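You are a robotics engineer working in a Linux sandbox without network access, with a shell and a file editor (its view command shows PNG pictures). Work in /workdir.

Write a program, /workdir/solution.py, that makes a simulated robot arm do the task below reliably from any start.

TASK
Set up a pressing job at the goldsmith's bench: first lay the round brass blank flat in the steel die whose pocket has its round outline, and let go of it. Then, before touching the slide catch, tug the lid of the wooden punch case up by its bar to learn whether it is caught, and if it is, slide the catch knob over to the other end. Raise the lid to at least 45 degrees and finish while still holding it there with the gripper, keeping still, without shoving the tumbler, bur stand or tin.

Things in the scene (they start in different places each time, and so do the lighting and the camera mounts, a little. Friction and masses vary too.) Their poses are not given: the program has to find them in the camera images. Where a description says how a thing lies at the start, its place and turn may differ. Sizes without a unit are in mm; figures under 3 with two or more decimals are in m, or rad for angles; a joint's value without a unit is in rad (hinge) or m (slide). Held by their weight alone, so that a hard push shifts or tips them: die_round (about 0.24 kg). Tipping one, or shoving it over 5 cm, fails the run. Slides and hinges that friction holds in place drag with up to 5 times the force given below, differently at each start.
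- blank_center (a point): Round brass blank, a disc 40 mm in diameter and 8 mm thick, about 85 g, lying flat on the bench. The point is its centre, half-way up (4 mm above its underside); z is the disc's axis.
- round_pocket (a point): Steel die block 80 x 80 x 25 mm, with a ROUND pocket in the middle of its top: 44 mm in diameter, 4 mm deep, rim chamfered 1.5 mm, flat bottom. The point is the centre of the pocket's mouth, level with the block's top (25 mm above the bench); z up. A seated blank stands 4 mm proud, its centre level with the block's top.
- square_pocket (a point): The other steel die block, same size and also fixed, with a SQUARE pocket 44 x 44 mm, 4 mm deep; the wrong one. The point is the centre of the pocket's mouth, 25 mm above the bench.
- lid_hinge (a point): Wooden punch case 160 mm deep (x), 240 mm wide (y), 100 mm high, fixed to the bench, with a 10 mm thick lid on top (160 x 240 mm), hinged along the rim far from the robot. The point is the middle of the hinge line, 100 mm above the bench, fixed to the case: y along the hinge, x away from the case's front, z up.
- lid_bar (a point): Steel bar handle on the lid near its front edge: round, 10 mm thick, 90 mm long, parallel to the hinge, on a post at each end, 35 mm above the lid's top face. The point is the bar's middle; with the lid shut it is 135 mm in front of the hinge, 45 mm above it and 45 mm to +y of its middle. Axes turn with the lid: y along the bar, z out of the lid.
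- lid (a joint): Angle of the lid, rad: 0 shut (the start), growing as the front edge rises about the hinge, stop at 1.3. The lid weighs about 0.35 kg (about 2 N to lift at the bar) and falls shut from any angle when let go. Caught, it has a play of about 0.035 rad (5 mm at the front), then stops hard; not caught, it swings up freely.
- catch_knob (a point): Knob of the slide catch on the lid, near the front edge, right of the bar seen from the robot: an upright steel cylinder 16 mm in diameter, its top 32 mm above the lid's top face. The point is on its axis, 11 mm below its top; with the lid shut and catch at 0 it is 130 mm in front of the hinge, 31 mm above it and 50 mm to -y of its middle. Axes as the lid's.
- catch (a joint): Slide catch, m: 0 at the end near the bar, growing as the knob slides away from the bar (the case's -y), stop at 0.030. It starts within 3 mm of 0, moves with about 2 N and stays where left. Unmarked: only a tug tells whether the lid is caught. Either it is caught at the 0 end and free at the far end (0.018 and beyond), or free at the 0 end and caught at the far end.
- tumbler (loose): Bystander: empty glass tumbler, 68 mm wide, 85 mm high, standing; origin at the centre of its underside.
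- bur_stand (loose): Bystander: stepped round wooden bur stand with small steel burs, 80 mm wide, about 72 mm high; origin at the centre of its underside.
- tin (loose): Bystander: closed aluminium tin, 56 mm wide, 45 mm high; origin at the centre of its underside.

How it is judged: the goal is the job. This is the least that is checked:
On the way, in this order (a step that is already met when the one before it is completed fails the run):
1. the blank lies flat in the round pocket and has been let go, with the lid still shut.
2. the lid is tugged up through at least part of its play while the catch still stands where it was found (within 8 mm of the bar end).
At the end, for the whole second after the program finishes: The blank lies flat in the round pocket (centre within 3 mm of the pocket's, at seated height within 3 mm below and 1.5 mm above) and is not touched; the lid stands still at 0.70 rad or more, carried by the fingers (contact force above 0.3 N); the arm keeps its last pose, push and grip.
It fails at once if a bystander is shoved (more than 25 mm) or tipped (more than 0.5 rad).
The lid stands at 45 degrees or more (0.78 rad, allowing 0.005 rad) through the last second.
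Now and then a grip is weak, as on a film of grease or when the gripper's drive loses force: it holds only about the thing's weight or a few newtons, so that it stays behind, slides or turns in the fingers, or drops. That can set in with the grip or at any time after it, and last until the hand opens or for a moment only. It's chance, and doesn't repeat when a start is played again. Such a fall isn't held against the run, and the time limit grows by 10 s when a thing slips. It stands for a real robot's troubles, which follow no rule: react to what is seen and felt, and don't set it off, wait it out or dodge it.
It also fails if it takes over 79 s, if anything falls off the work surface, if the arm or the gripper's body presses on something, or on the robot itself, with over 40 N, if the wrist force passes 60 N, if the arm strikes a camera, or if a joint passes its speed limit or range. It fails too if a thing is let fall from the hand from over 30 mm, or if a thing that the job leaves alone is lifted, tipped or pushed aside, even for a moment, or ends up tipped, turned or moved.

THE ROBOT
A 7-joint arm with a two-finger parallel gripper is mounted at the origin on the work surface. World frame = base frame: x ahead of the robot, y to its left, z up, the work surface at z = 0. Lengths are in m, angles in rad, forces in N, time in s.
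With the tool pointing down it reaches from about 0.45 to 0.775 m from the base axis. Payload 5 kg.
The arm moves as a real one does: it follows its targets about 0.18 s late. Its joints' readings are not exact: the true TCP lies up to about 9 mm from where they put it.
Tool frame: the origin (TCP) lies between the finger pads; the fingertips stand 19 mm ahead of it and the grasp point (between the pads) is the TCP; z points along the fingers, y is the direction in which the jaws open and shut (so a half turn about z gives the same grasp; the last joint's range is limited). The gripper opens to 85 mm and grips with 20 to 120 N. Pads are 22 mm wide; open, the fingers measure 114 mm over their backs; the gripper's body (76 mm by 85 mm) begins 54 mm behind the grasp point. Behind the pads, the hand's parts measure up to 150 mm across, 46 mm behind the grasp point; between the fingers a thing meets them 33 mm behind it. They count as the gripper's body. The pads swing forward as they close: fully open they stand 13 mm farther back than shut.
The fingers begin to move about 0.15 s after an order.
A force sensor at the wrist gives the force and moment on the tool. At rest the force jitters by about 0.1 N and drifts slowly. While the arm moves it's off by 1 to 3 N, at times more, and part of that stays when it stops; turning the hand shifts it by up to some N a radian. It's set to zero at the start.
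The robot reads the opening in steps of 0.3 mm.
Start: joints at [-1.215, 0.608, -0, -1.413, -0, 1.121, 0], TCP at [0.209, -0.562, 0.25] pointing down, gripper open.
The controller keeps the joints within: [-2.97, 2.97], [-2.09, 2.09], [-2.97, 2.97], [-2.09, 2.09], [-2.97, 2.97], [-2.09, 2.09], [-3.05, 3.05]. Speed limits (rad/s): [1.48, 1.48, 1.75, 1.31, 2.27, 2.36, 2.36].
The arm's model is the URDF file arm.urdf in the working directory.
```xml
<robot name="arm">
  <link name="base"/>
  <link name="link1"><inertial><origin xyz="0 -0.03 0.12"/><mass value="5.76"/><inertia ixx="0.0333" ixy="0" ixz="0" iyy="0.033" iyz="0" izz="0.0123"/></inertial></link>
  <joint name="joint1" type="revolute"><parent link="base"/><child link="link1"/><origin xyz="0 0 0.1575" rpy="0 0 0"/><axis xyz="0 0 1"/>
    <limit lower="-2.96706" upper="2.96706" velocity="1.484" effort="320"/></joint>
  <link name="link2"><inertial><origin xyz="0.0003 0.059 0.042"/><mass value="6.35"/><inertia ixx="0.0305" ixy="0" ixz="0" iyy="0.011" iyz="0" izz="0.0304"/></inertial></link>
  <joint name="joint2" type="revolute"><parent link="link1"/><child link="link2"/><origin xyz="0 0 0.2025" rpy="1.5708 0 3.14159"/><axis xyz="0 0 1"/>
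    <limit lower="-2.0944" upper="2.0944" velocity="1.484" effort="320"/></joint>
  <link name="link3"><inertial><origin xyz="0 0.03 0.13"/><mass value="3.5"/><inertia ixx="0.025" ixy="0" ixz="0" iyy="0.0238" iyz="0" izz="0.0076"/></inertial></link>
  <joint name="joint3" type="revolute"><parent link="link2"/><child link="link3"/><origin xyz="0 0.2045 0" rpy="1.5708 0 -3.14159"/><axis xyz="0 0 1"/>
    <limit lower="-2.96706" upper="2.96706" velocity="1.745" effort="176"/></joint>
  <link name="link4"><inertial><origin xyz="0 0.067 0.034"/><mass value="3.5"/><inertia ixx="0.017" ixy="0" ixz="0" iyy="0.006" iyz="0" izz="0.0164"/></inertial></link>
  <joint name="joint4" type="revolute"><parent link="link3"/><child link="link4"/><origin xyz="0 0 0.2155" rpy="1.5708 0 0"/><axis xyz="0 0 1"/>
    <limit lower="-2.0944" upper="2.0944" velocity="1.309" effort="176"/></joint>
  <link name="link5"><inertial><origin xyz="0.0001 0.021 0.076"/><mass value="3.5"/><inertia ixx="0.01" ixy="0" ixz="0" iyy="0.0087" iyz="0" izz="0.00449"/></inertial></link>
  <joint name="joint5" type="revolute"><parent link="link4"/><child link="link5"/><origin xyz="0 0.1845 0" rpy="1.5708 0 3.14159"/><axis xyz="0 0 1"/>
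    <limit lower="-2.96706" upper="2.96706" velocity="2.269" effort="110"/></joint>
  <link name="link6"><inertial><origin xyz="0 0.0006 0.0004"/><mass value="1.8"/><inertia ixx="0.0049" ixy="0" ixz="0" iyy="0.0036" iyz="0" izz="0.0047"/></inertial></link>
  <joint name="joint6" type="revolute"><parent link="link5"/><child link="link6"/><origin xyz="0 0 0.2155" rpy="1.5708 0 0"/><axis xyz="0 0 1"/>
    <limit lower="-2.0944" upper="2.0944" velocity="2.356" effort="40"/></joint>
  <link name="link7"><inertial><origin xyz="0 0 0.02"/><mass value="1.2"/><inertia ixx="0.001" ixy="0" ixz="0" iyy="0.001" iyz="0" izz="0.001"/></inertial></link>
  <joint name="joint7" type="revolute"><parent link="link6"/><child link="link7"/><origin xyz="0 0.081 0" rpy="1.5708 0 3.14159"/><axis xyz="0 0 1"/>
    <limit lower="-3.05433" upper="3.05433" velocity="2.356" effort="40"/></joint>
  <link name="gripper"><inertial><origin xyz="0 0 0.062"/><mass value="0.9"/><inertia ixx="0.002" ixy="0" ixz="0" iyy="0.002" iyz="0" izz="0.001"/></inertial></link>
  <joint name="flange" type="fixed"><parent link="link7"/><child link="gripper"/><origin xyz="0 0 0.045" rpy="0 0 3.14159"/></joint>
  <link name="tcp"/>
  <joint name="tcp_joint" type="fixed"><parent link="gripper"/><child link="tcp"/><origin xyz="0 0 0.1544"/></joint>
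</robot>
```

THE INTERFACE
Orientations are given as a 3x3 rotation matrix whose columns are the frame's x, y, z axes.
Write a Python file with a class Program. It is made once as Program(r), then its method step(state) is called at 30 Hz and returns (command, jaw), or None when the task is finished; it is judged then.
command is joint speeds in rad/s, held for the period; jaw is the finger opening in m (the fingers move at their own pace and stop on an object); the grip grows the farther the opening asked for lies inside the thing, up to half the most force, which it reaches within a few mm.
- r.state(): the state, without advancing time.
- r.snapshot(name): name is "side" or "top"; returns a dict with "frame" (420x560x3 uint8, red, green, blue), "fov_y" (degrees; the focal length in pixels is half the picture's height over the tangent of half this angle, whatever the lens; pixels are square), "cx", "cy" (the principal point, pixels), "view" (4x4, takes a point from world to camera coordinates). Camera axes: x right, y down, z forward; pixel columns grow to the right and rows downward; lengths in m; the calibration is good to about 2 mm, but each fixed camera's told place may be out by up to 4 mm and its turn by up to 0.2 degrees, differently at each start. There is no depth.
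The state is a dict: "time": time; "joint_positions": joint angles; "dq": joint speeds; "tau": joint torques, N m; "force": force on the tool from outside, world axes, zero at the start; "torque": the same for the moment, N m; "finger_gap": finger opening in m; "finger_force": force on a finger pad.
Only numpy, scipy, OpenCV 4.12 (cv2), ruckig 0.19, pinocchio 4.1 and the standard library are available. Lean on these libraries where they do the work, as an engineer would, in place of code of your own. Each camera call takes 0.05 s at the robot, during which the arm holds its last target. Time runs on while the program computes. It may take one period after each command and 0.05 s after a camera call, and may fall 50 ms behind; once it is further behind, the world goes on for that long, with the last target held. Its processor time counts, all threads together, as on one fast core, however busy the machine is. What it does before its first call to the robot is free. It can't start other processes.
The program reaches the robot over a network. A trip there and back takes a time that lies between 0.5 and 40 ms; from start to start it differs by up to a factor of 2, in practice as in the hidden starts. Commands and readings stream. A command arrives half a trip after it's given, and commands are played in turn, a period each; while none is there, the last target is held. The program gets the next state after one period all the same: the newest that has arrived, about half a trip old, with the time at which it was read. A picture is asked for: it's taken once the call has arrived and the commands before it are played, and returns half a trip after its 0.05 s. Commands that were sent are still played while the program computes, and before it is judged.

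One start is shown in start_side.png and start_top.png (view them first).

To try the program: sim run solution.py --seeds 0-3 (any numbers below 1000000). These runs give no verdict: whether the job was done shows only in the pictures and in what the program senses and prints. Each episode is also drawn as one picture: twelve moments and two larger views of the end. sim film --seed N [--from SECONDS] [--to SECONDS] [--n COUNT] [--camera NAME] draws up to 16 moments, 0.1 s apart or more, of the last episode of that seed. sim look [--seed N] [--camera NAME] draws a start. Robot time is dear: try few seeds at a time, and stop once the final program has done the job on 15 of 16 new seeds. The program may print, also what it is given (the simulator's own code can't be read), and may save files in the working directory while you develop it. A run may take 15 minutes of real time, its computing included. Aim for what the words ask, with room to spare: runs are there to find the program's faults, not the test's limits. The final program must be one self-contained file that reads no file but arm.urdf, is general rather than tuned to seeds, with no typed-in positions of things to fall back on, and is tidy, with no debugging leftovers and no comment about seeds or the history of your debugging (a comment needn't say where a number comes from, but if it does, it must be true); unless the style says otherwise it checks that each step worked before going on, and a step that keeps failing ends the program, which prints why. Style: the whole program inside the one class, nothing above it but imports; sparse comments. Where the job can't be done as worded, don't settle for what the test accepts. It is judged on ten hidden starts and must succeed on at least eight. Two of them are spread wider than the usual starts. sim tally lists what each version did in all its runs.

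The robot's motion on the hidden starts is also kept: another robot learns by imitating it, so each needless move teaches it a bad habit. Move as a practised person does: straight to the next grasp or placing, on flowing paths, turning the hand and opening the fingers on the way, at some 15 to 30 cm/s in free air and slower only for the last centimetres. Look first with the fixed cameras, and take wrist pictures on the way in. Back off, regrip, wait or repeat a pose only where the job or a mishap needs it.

```bash
cd /workdir; ls -la; sim --help; nproc; python -V
```

View /workdir/start_side.png

View /workdir/start_top.png

```text
total 572
drwxr-xr-x  3 agent agent   4096 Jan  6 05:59 .
drwxr-xr-x 23 root  root    4096 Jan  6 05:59 ..
-rw-r--r--  1 agent agent   3293 Jan  1  1970 arm.urdf
drwxr-xr-x  2 agent agent   4096 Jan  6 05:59 pics
-rw-r--r--  1 agent agent 292228 Jan  1  1970 start_side.png
-rw-r--r--  1 agent agent 271853 Jan  1  1970 start_top.png
usage: sim [-h] {run,look,film,tally} ...

positional arguments:
  {run,look,film,tally}

options:
  -h, --help            show this help message and exit
4
Python 3.13.15
```

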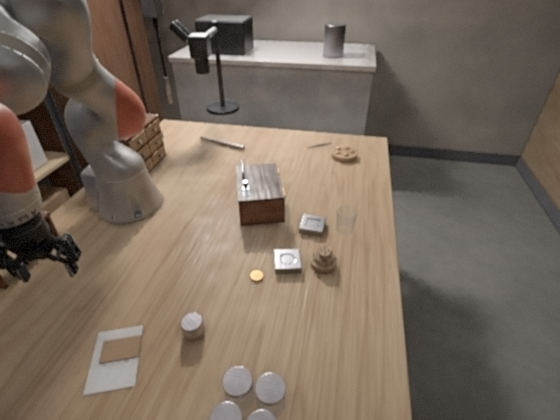

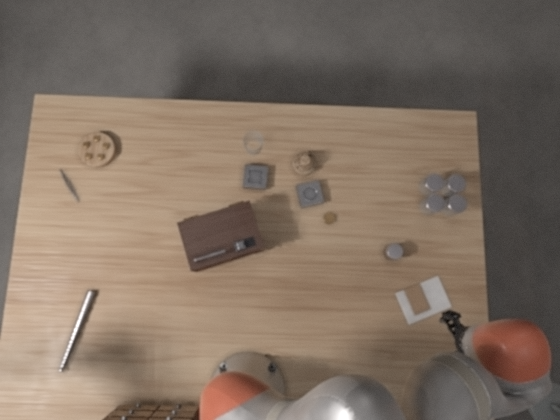

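```bash
cd /workdir; for c in run look film tally; do sim $c --help; done; ls pics; cat arm.urdf | head -5; python -c "import cv2,pinocchio,ruckig,scipy;print(scipy.__version__)"; pip list 2>/dev/null; time sim look --seed 1; ls pics
```

```text
usage: sim run [-h] [--seeds SEEDS] [--film] program

positional arguments:
  program

options:
  -h, --help     show this help message and exit
  --seeds SEEDS
  --film
usage: sim look [-h] [--seed SEED] [--camera CAMERA]

options:
  -h, --help       show this help message and exit
  --seed SEED
  --camera CAMERA
usage: sim film [-h] [--seed SEED] [--from START] [--to STOP] [--n N]
                [--camera CAMERA]

options:
  -h, --help       show this help message and exit
  --seed SEED
  --from START
  --to STOP
  --n N
  --camera CAMERA
usage: sim tally [-h] [program]

positional arguments:
  program

options:
  -h, --help  show this help message and exit
<robot name="arm">
  <link name="base"/>
  <link name="link1"><inertial><origin xyz="0 -0.03 0.12"/><mass value="5.76"/><inertia ixx="0.0333" ixy="0" ixz="0" iyy="0.033" iyz="0" izz="0.0123"/></inertial></link>
  <joint name="joint1" type="revolute"><parent link="base"/><child link="link1"/><origin xyz="0 0 0.1575" rpy="0 0 0"/><axis xyz="0 0 1"/>
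    <limit lower="-2.96706" upper="2.96706" velocity="1.484" effort="320"/></joint>
1.16.1
picture: /workdir/pics/look_1.png
look_1.png

real	0m15.150s
user	0m0.036s
sys	0m0.014s
```

View /workdir/pics/look_1.png

```bash
cd /workdir; mkdir -p data; cat > grab.py <<'E'
import numpy as np, pickle, time, os
class Program:
    def __init__(s,r):
        s.r=r
        d={'st':r.state()}
        for n in ('top','side'):
            d[n]=[r.snapshot(n) for _ in range(3)]
        d['st2']=r.state()
        import hashlib
        k=len(os.listdir('data'))
        h=hashlib.md5(d['top'][0]['view'].tobytes()).hexdigest()[:6]
        pickle.dump(d,open(f'data/s_{h}.pkl','wb'))
        print(h,d['st'],d['st2']['time'])
        for n in ('top','side'): print({k:v for k,v in d[n][0].items() if k!='frame'})
    def step(s,st): return None
E
time sim run grab.py --seeds 0-3; ls data pics
```

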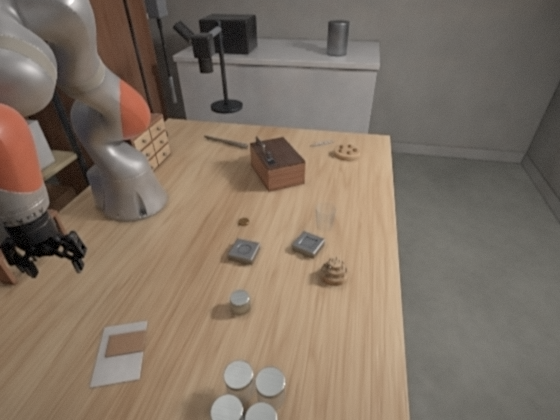

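```text
seed 0: ran (1.78 s)
  peaks (forces smoothed over 0.04 s; joint_speed as a share of its limit): {'wrist_N': 0.03, 'joint_speed': 0.0}
  printed:
    6a02a1 {'time': 0.0, 'joint_positions': array([-1.21502638e+00,  6.07785437e-01,  5.05656654e-05, -1.41318947e+00,
            3.21932705e-08,  1.12053091e+00,  4.99284178e-05]), 'dq': array([-3.78914796e-03, -1.45879716e-03, -3.02083349e-03, -5.83275232e-05,
            1.77658024e-03,  5.75414706e-03,  7.00212924e-04]), 'tau': array([-4.01392044e-02, -5.81440587e+01, -4.28272118e-01,  2.37425920e+01,
           -6.44748577e-01,  4.12039724e-02,  3.79071862e-02]), 'force': array([0., 0., 0.]), 'torque': array([-0.00404878, -0.0026189 , -0.00609   ]), 'finger_force': 0.0, 'finger_gap': 0.08539999999999999} 0.4667
    {'fov_y': 53.696505550072935, 'cx': 280.3238600378233, 'cy': 210.5971097431967, 'view': array([[-0.02229453, -0.99974932, -0.00206272, -0.07071348],
           [-0.97966269,  0.02225803, -0.19941313,  0.5899395 ],
           [ 0.19940905, -0.00242505, -0.97991334,  1.3188741 ],
           [ 0.        ,  0.        ,  0.        ,  1.        ]])}
    {'fov_y': 62.01785823070993, 'cx': 274.3241410430906, 'cy': 208.03430310934516, 'view': array([[ 0.9696869 ,  0.24417202,  0.00934599, -0.54453432],
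           [ 0.15216318, -0.57347867, -0.80496496, -0.0475914 ],
           [-0.1911902 ,  0.78198608, -0.59324875,  1.37634521],
           [ 0.        ,  0.        ,  0.        ,  1.        ]])}
seed 1: ran (1.75 s)
  peaks (forces smoothed over 0.04 s; joint_speed as a share of its limit): {'wrist_N': 0.03, 'joint_speed': 0.0}
  printed:
    bf82ba {'time': 0.0, 'joint_positions': array([-1.21499435e+00,  6.07814797e-01,  5.88864403e-06, -1.41322136e+00,
            9.08196405e-06,  1.12061564e+00, -1.33930372e-05]), 'dq': array([-3.23887333e-03, -6.12966177e-05,  4.15856785e-03,  3.19707022e-03,
            2.24893969e-03,  2.89779211e-03,  1.77830123e-03]), 'tau': array([-3.46009975e-02, -5.81028492e+01, -4.08461200e-01,  2.37916473e+01,
           -6.08039661e-01,  5.70313146e-02,  3.72619560e-02]), 'force': array([0., 0., 0.]), 'torque': array([ 0.00600968, -0.01374987,  0.00406804]), 'finger_force': 0.0, 'finger_gap': 0.08539999999999999} 0.4417
    {'fov_y': 53.696505550072935, 'cx': 280.3238600378233, 'cy': 210.5971097431967, 'view': array([[-3.82487111e-02, -9.99235461e-01, -8.09503034e-03,
            -4.77492357e-02],
           [-9.77816669e-01,  3.90959260e-02, -2.05781611e-01,
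             5.89275003e-01],
           [ 2.05940765e-01,  4.45742350e-05, -9.78564458e-01,
             1.34038191e+00],
           [ 0.00000000e+00,  0.00000000e+00,  0.00000000e+00,
             1.00000000e+00]])}
    {'fov_y': 62.01785823070993, 'cx': 274.3241410430906, 'cy': 208.03430310934516, 'view': array([[ 0.97437002,  0.22387966, -0.02193073, -0.54593757],
           [ 0.11797197, -0.59156702, -0.79757826, -0.02367021],
           [-0.19153505,  0.77454913, -0.60281669,  1.37409023],
           [ 0.        ,  0.        ,  0.        ,  1.        ]])}
seed 2: ran (2.02 s, 0.17 s of it while the program computed)
  peaks (forces smoothed over 0.04 s; joint_speed as a share of its limit): {'wrist_N': 0.03, 'joint_speed': 0.0}
  printed:
    4e0b61 {'time': 0.0, 'joint_positions': array([-1.21495123e+00,  6.07815893e-01,  2.64928904e-05, -1.41319246e+00,
           -2.57724140e-05,  1.12064134e+00,  7.95702668e-06]), 'dq': array([ 0.00231965,  0.00144011,  0.00235076, -0.0028017 ,  0.00178441,
            0.00097772,  0.00061509]), 'tau': array([-4.08826398e-02, -5.81406749e+01, -4.70052084e-01,  2.37421425e+01,
           -6.33458790e-01,  4.40008037e-02, -6.66742332e-03]), 'force': array([0., 0., 0.]), 'torque': array([ 0.00151352,  0.00789611, -0.00430052]), 'finger_force': 0.0, 'finger_gap': 0.08539999999999999} 0.575
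    {'fov_y': 53.696505550072935, 'cx': 280.3238600378233, 'cy': 210.5971097431967, 'view': array([[-0.09278063, -0.9956826 ,  0.00281252, -0.02813055],
           [-0.97500584,  0.09028047, -0.20300998,  0.59653183],
           [ 0.20187959, -0.02157762, -0.97917263,  1.3423776 ],
           [ 0.        ,  0.        ,  0.        ,  1.        ]])}
    {'fov_y': 62.01785823070993, 'cx': 274.3241410430906, 'cy': 208.03430310934516, 'view': array([[ 0.97111003,  0.23837341,  0.01110963, -0.55255295],
           [ 0.15772329, -0.60621989, -0.77950035, -0.0648198 ],
           [-0.17907728,  0.75873286, -0.62630326,  1.37834853],
           [ 0.        ,  0.        ,  0.        ,  1.        ]])}
seed 3: ran (1.77 s)
  peaks (forces smoothed over 0.04 s; joint_speed as a share of its limit): {'wrist_N': 0.03, 'joint_speed': 0.0}
  printed:
    10f5dc {'time': 0.0, 'joint_positions': array([-1.21498230e+00,  6.07810129e-01, -5.50445610e-06, -1.41319610e+00,
            5.21989947e-05,  1.12059876e+00,  1.80588828e-05]), 'dq': array([ 3.55401823e-04,  2.18278756e-03, -6.46965288e-04, -1.92554443e-03,
           -3.87099084e-05, -2.24819557e-03,  1.24359760e-04]), 'tau': array([ 9.55762903e-04, -5.81230770e+01, -4.48537048e-01,  2.37045078e+01,
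           -6.34530162e-01,  6.79198423e-02,  4.58625587e-02]), 'force': array([0., 0., 0.]), 'torque': array([-0.0039997 , -0.00556031, -0.00850268]), 'finger_force': 0.0, 'finger_gap': 0.08539999999999999} 0.4583
    {'fov_y': 53.696505550072935, 'cx': 280.3238600378233, 'cy': 210.5971097431967, 'view': array([[ 0.02299556, -0.99972091, -0.00541443, -0.06940998],
           [-0.98402009, -0.02167724, -0.17673301,  0.56858178],
           [ 0.17656631,  0.00939198, -0.98424394,  1.35822155],
           [ 0.        ,  0.        ,  0.        ,  1.        ]])}
    {'fov_y': 62.01785823070993, 'cx': 274.3241410430906, 'cy': 208.03430310934516, 'view': array([[ 0.96995611,  0.24317478,  0.00715386, -0.52953716],
           [ 0.15133735, -0.58009667, -0.80036546, -0.04134241],
           [-0.19047876,  0.77740201, -0.59946973,  1.3551107 ],
           [ 0.        ,  0.        ,  0.        ,  1.        ]])}
4 run
data:
s_10f5dc.pkl
s_4e0b61.pkl
s_6a02a1.pkl
s_bf82ba.pkl

pics:
look_1.png

real	0m33.565s
user	0m0.038s
sys	0m0.018s
```

```bash
cd /workdir; cat > ren.sh <<'E'
#!/bin/bash
# run grab on seeds and name the files by seed
sim run grab.py --seeds $1 > /tmp/g.txt
python - <<'P'
import re,os
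t=open('/tmp/g.txt').read()
for s,h in re.findall(r'seed (\d+):.*?printed:\s+(\w{6})',t,flags=re.S):
    os.rename(f'data/s_{h}.pkl',f'data/{s}.pkl')
P
E
chmod +x ren.sh; cd data; mv s_6a02a1.pkl 0.pkl; mv s_bf82ba.pkl 1.pkl; mv s_4e0b61.pkl 2.pkl; mv s_10f5dc.pkl 3.pkl; cd ..
cat > z.py <<'E'
import pickle,cv2,numpy as np,sys
for s in sys.argv[1:]:
    d=pickle.load(open(f'data/{s}.pkl','rb'))
    o=[]
    for n,(x0,y0) in (('top',(150,110)),('side',(180,130))):
        f=d[n][0]['frame']; print(n,np.std(f.astype(float)-d[n][1]['frame'])/1.414)
        o.append(cv2.resize(f[y0:y0+190,x0:x0+(280 if n=='top' else 200),::-1],None,fx=4,fy=4,interpolation=cv2.INTER_CUBIC))
    cv2.imwrite(f'pics/z{s}.png',np.hstack(o))
E
python z.py 0 1 2 3
```

View /workdir/pics/z0.png

View /workdir/pics/z1.png

View /workdir/pics/z2.png

```text
top 1.5154179028594934
side 1.7015805210475348
top 1.5211602553390435
side 1.5858789215756417
top 1.6399979300753218
side 1.6272510807238292
top 1.6455629329810073
side 1.641805163641791
```

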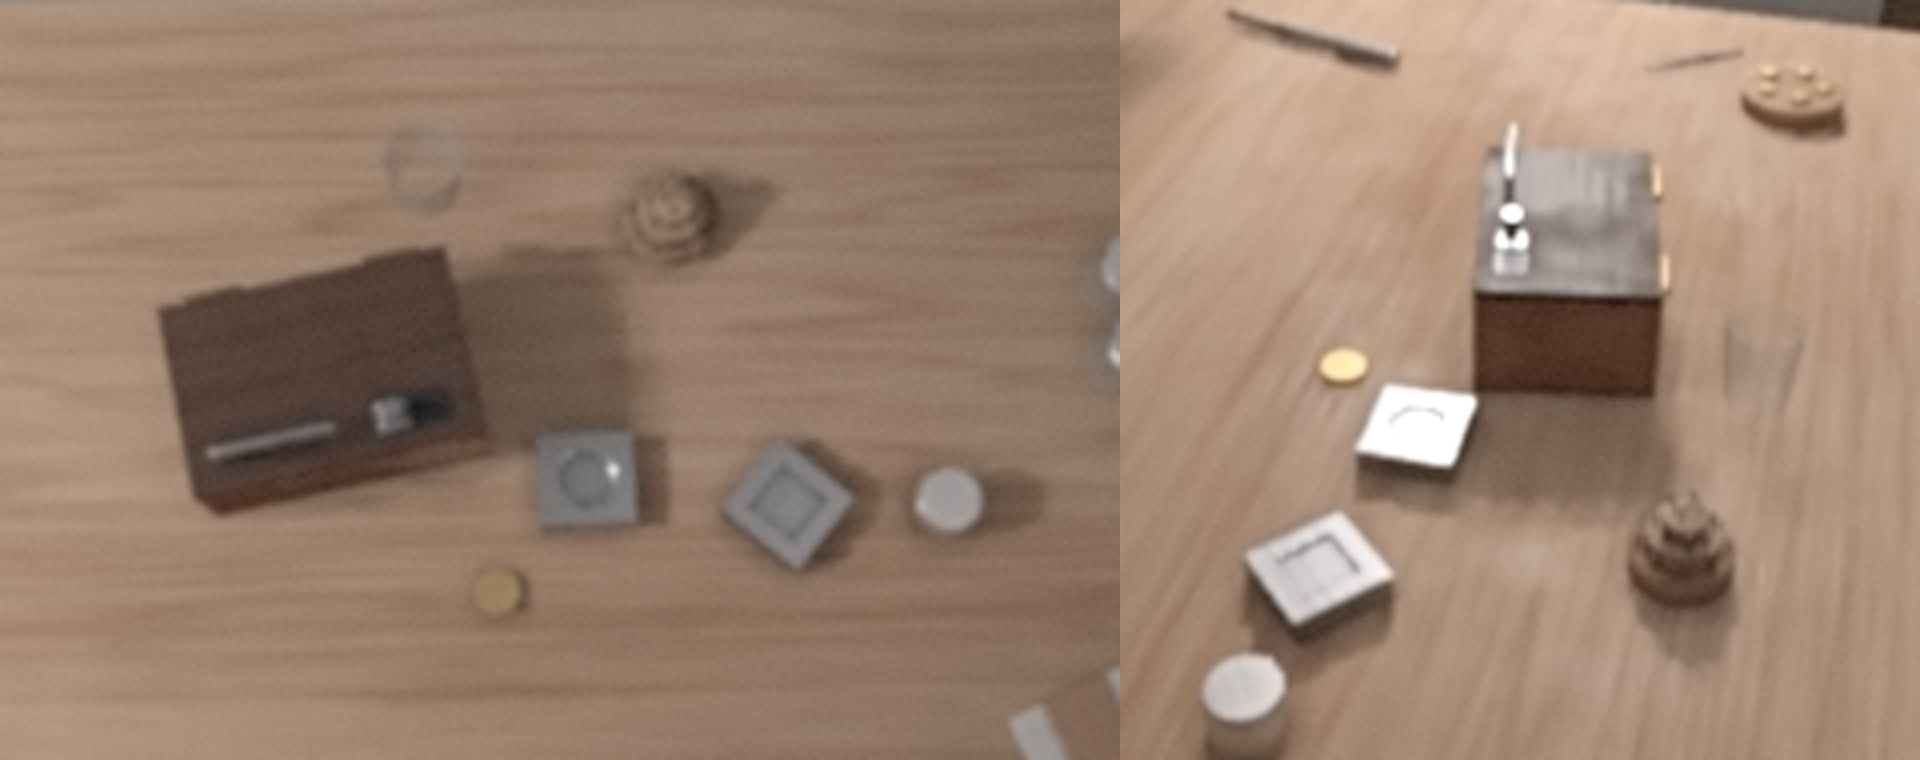

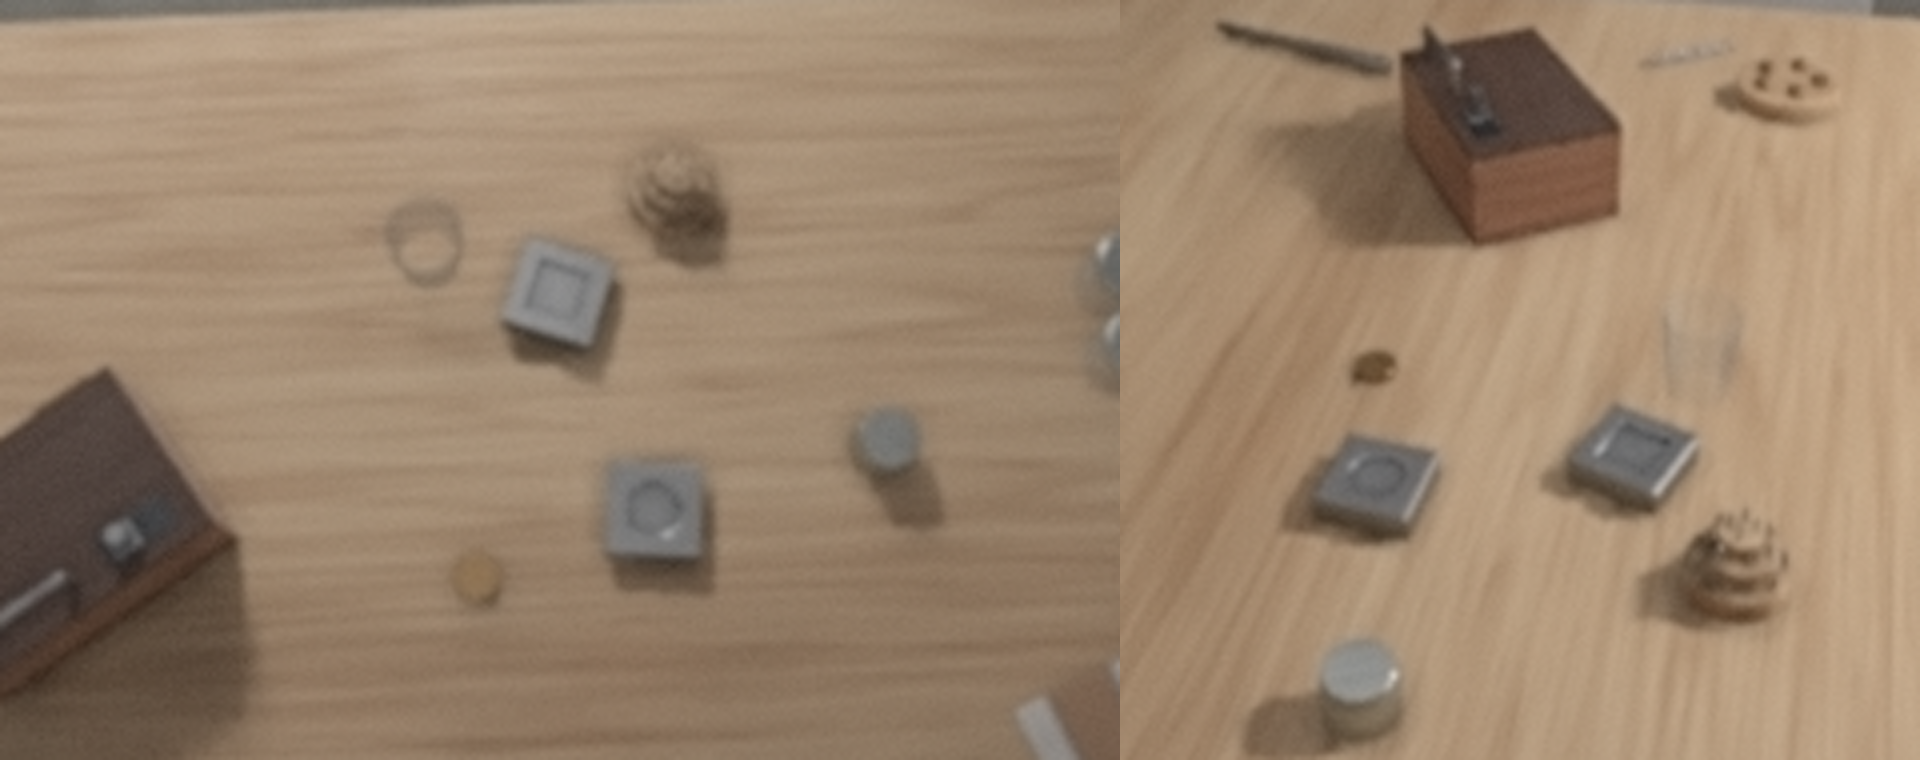

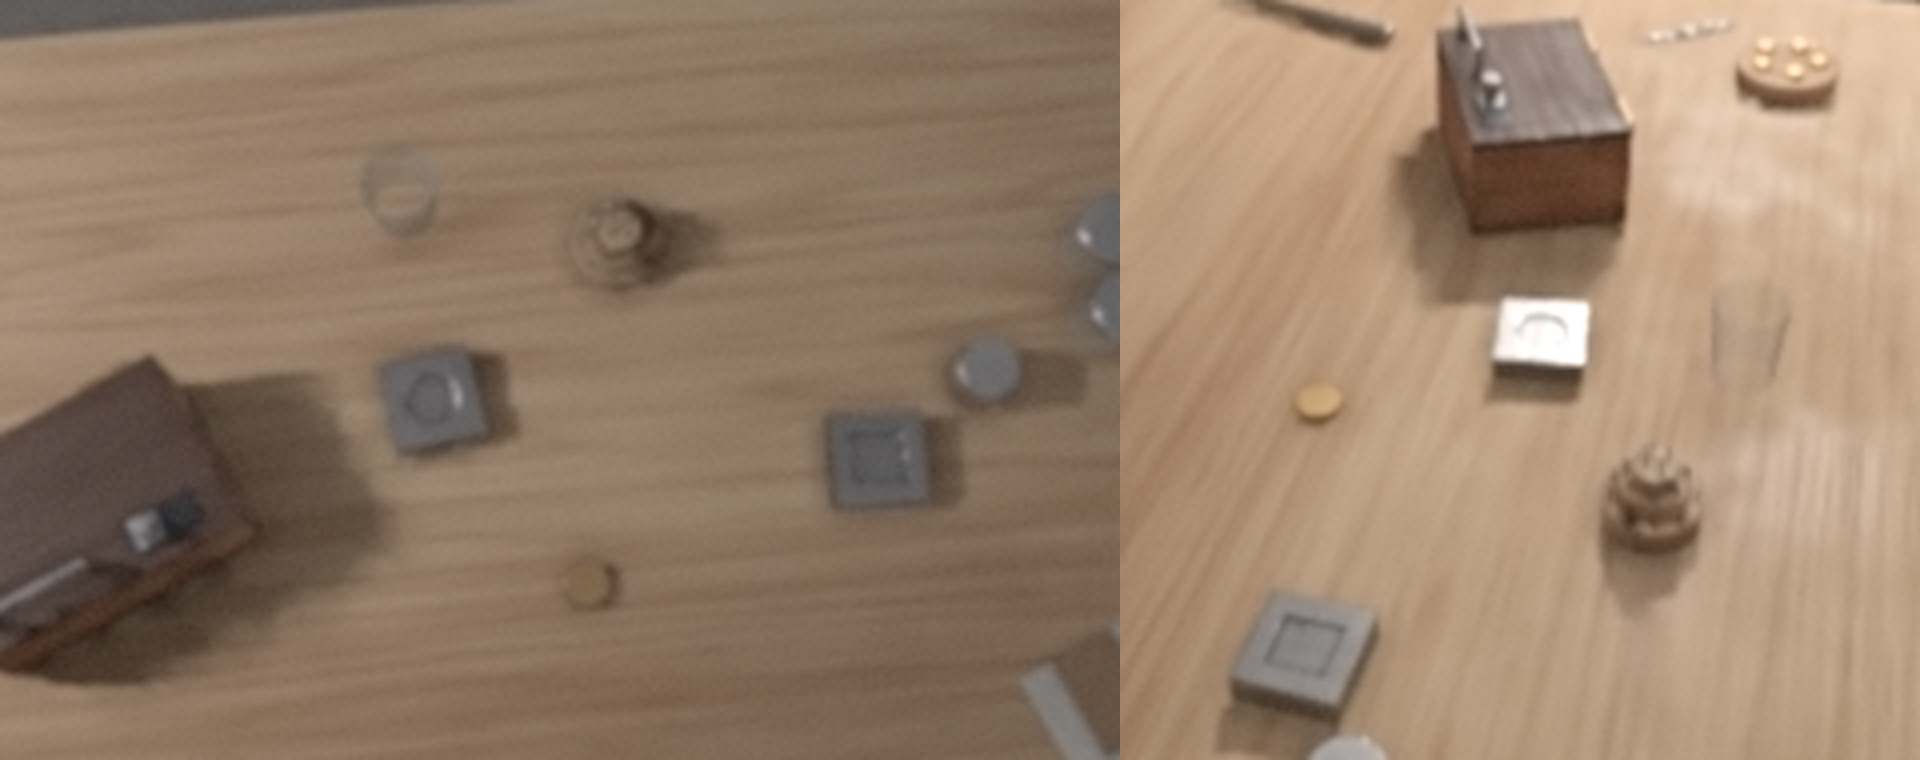

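```bash
cd /workdir; ./ren.sh 4-23; ls data; cat > rect.py <<'E'
import pickle,cv2,numpy as np,sys
def load(s):
    d=pickle.load(open(f'data/{s}.pkl','rb'));o={}
    for n in('top','side'):
        c=dict(d[n][0]);c['img']=np.mean([k['frame'] for k in d[n]],0).astype(np.float32);o[n]=c
    return o
def proj(c,P):
    p=P@c['view'][:3,:3].T+c['view'][:3,3];f=210/np.tan(np.radians(c['fov_y'])/2)
    return p[...,:2]/p[...,2:]*f+[c['cx'],c['cy']]
def rect(c,z,x0,x1,y0,y1,res):
    X,Y=np.meshgrid(np.arange(x1,x0,-res),np.arange(y1,y0,-res),indexing='ij')
    uv=proj(c,np.stack([X,Y,0*X+z],-1)).astype(np.float32)
    return cv2.remap(c['img'],uv[...,0],uv[...,1],cv2.INTER_CUBIC)
if __name__=='__main__':
  for k in range(2):
    ims=[]
    for s in range(12*k,12*k+12):
        im=rect(load(s)['top'],0.02,0.25,0.95,-0.6,0.6,0.002).clip(0,255).astype(np.uint8)[...,::-1].copy()
        for r in(.45,.775): cv2.circle(im,(300,475),int(r/.002),(0,255,0),1)
        cv2.putText(im,str(s),(5,20),0,.7,(255,255,255),2);ims.append(im)
    cv2.imwrite(f'pics/all{k}.png',np.vstack([np.hstack(ims[i:i+3]) for i in range(0,12,3)]))
E
python rect.py
```

View /workdir/pics/all0.png

View /workdir/pics/all1.png

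```text
0.pkl
1.pkl
10.pkl
11.pkl
12.pkl
13.pkl
14.pkl
15.pkl
16.pkl
17.pkl
18.pkl
19.pkl
2.pkl
20.pkl
21.pkl
22.pkl
23.pkl
3.pkl
4.pkl
5.pkl
6.pkl
7.pkl
8.pkl
9.pkl
```

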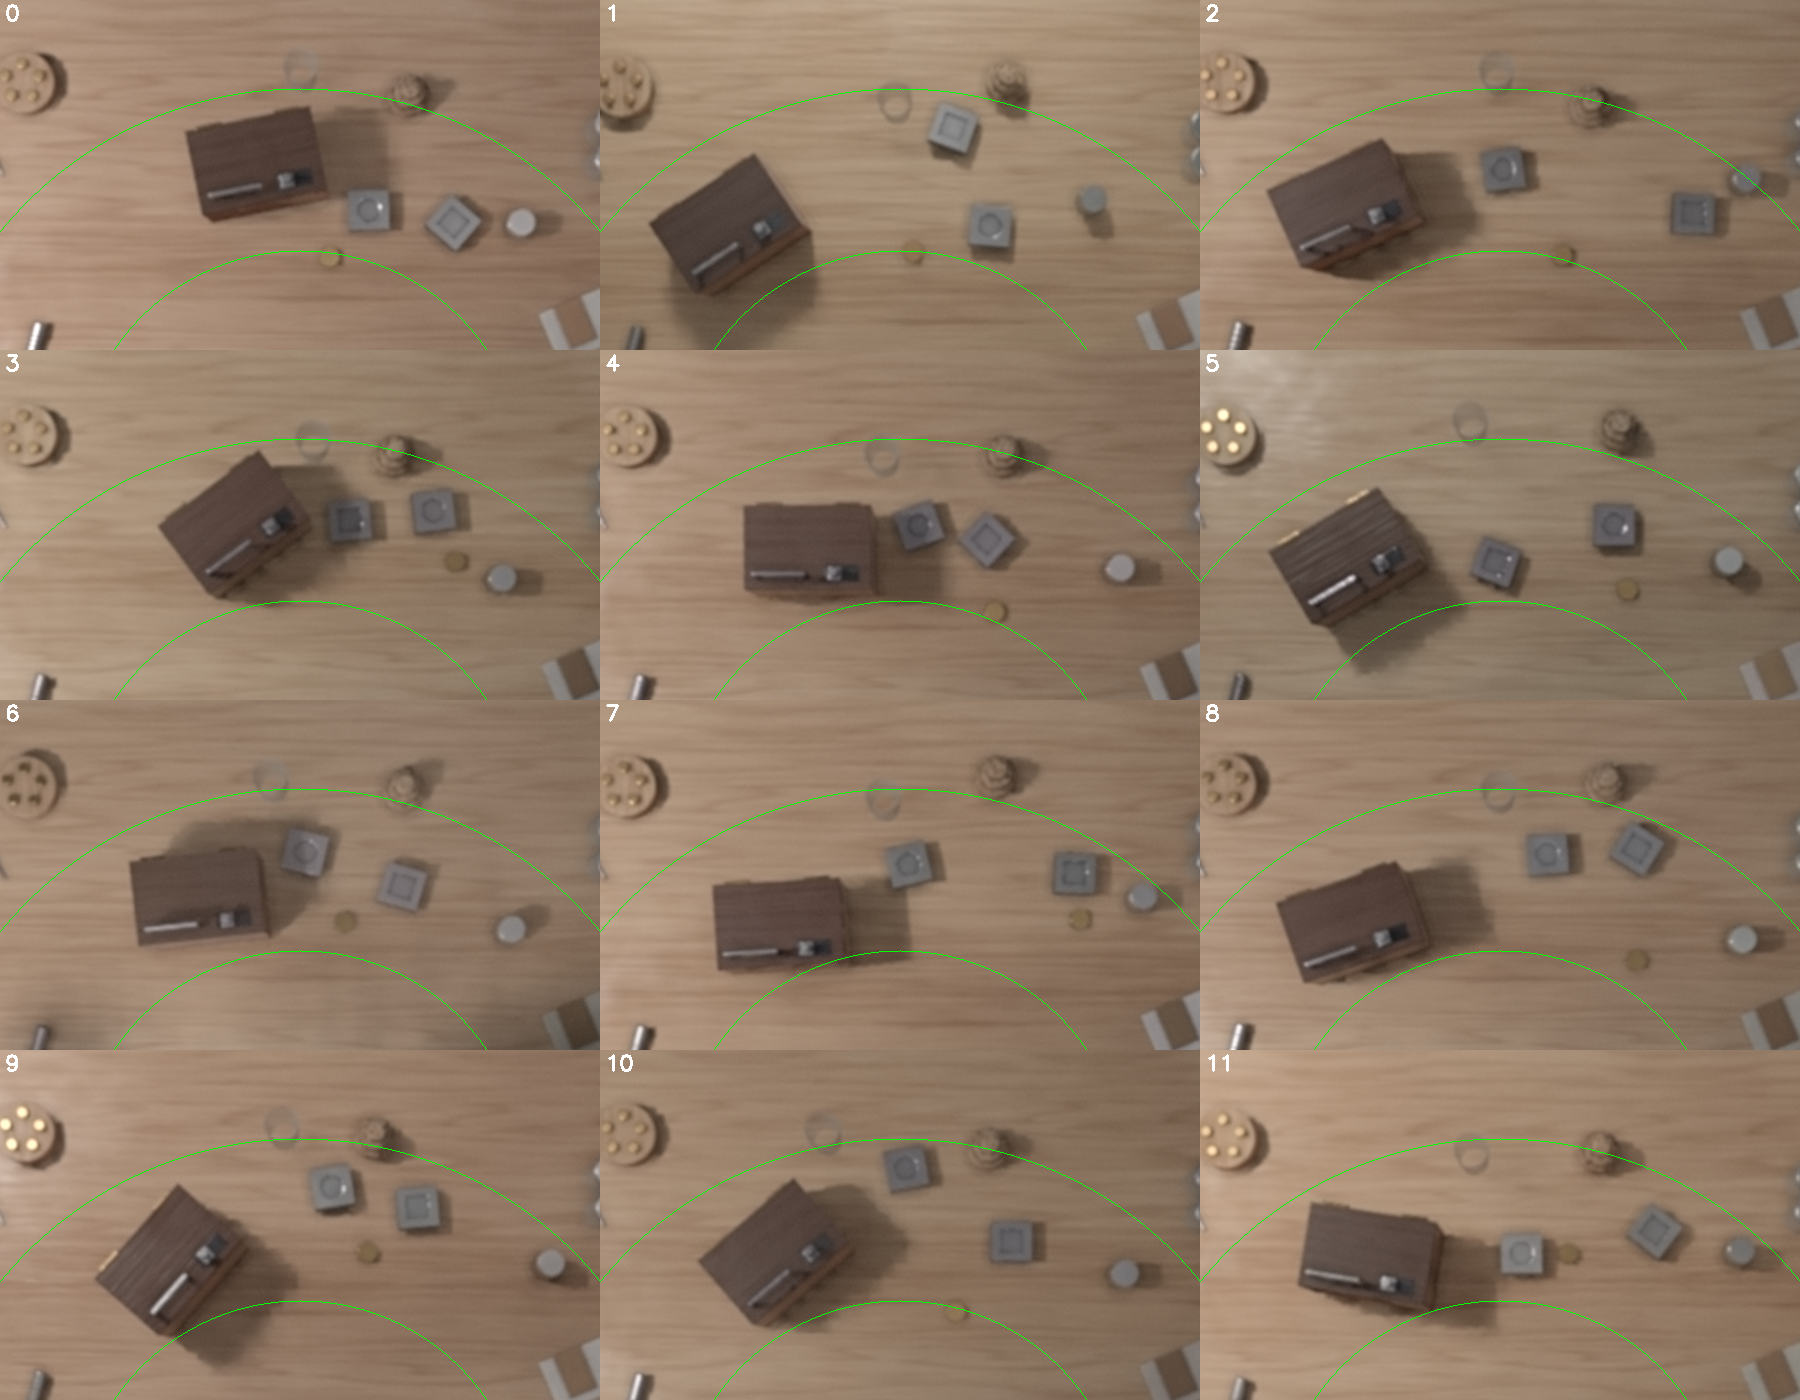

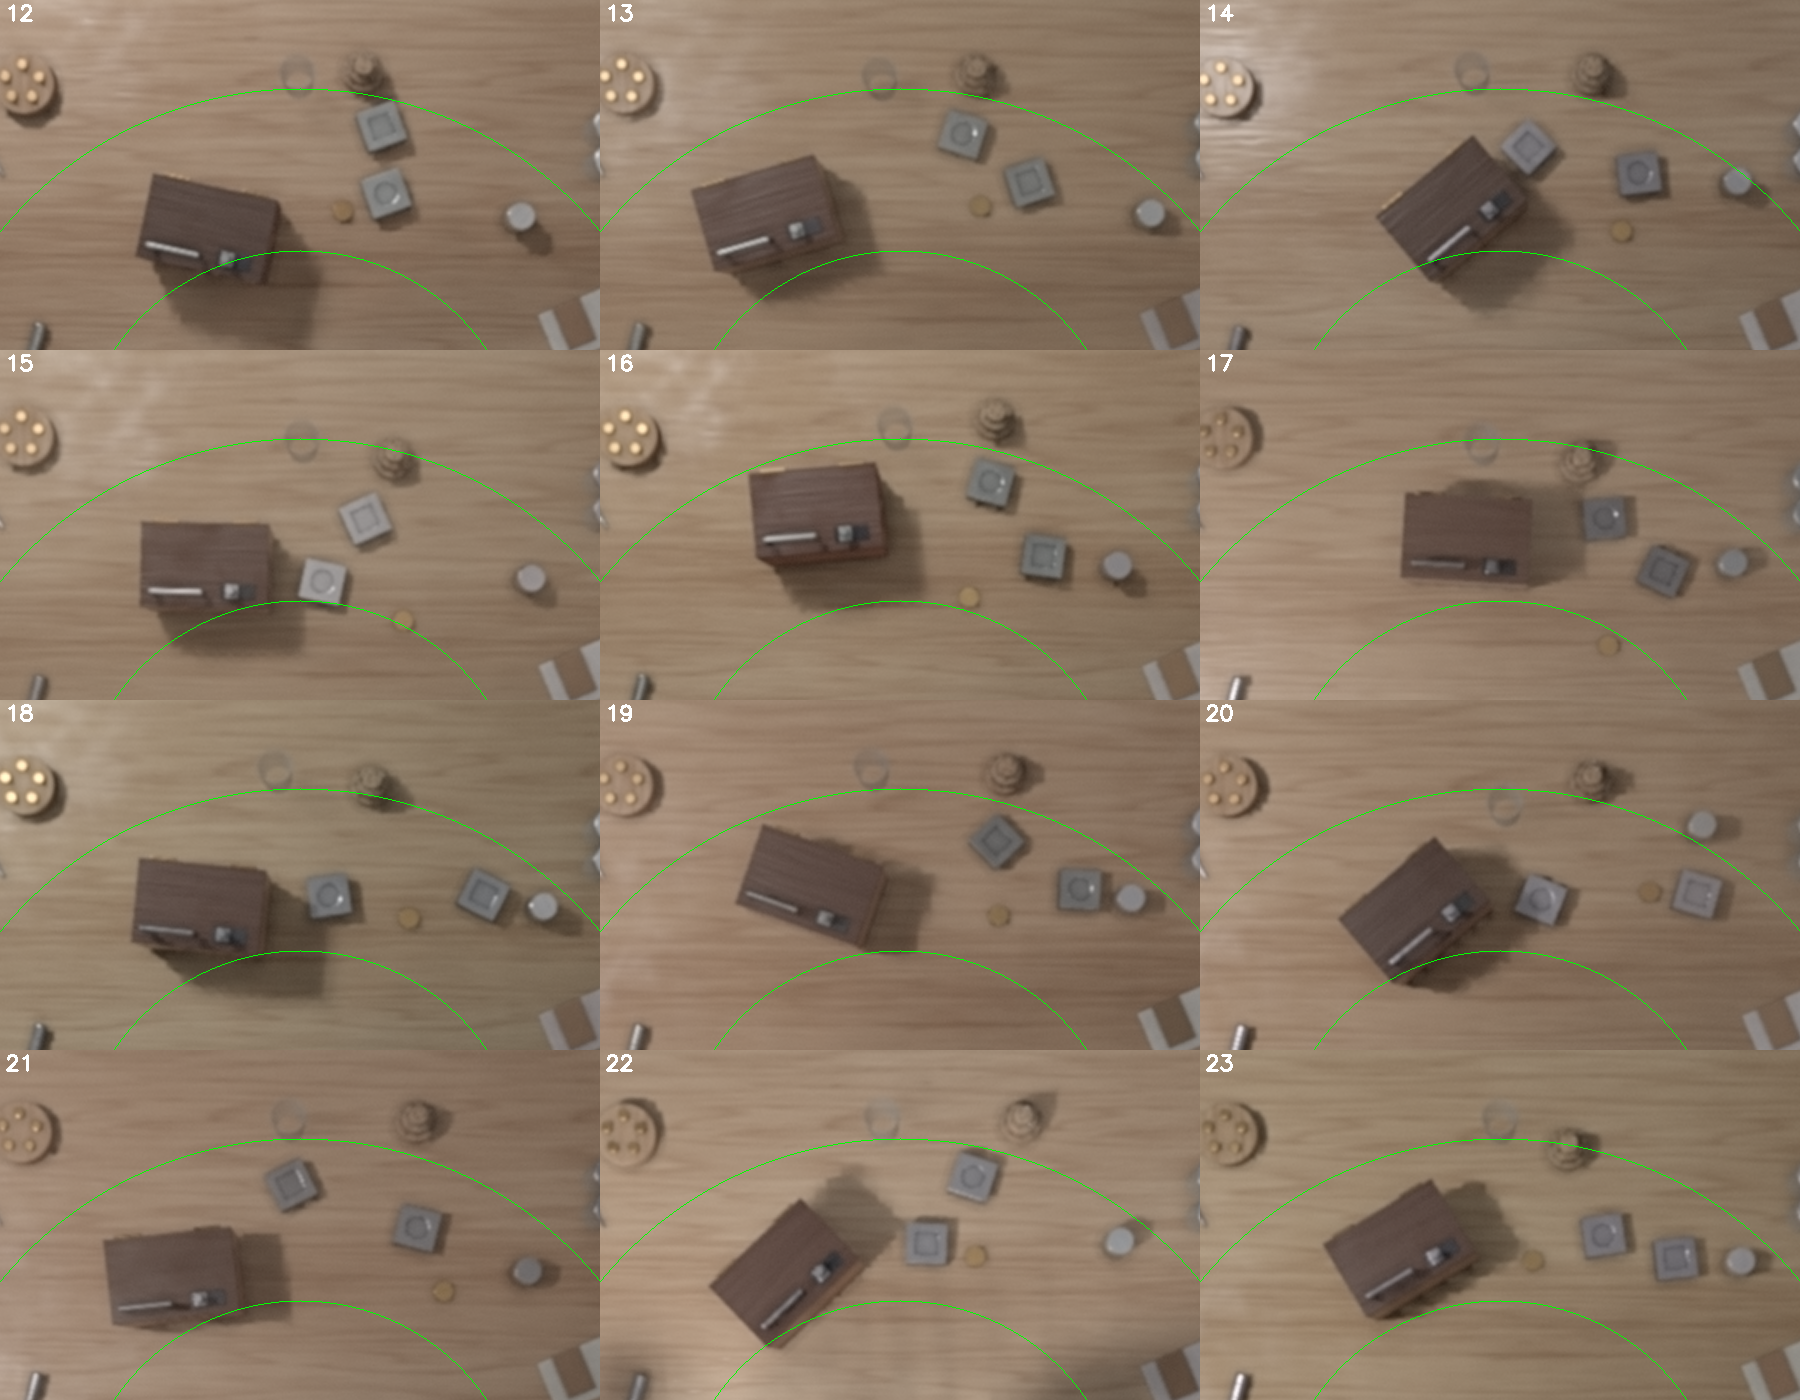

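```bash
cd /workdir; cat > c.py <<'E'
from rect import *
rows=[]
for s in (1,5,14,17,22):
    d=load(s);r=[]
    for n in ('top','side'):
        im=np.log(rect(d[n],0.008,0.3,0.9,-0.5,0.45,0.002).clip(1,None)+4)
        for f,k in((im[...,1]-im[...,2],400),(im[...,0]-im[...,1],600)):
            r.append(((f-np.median(f))*k+128).clip(0,255).astype(np.uint8))
    rows.append(np.hstack(r))
cv2.imwrite('pics/c.png',np.vstack(rows))
E
python c.py
```

View /workdir/pics/c.png

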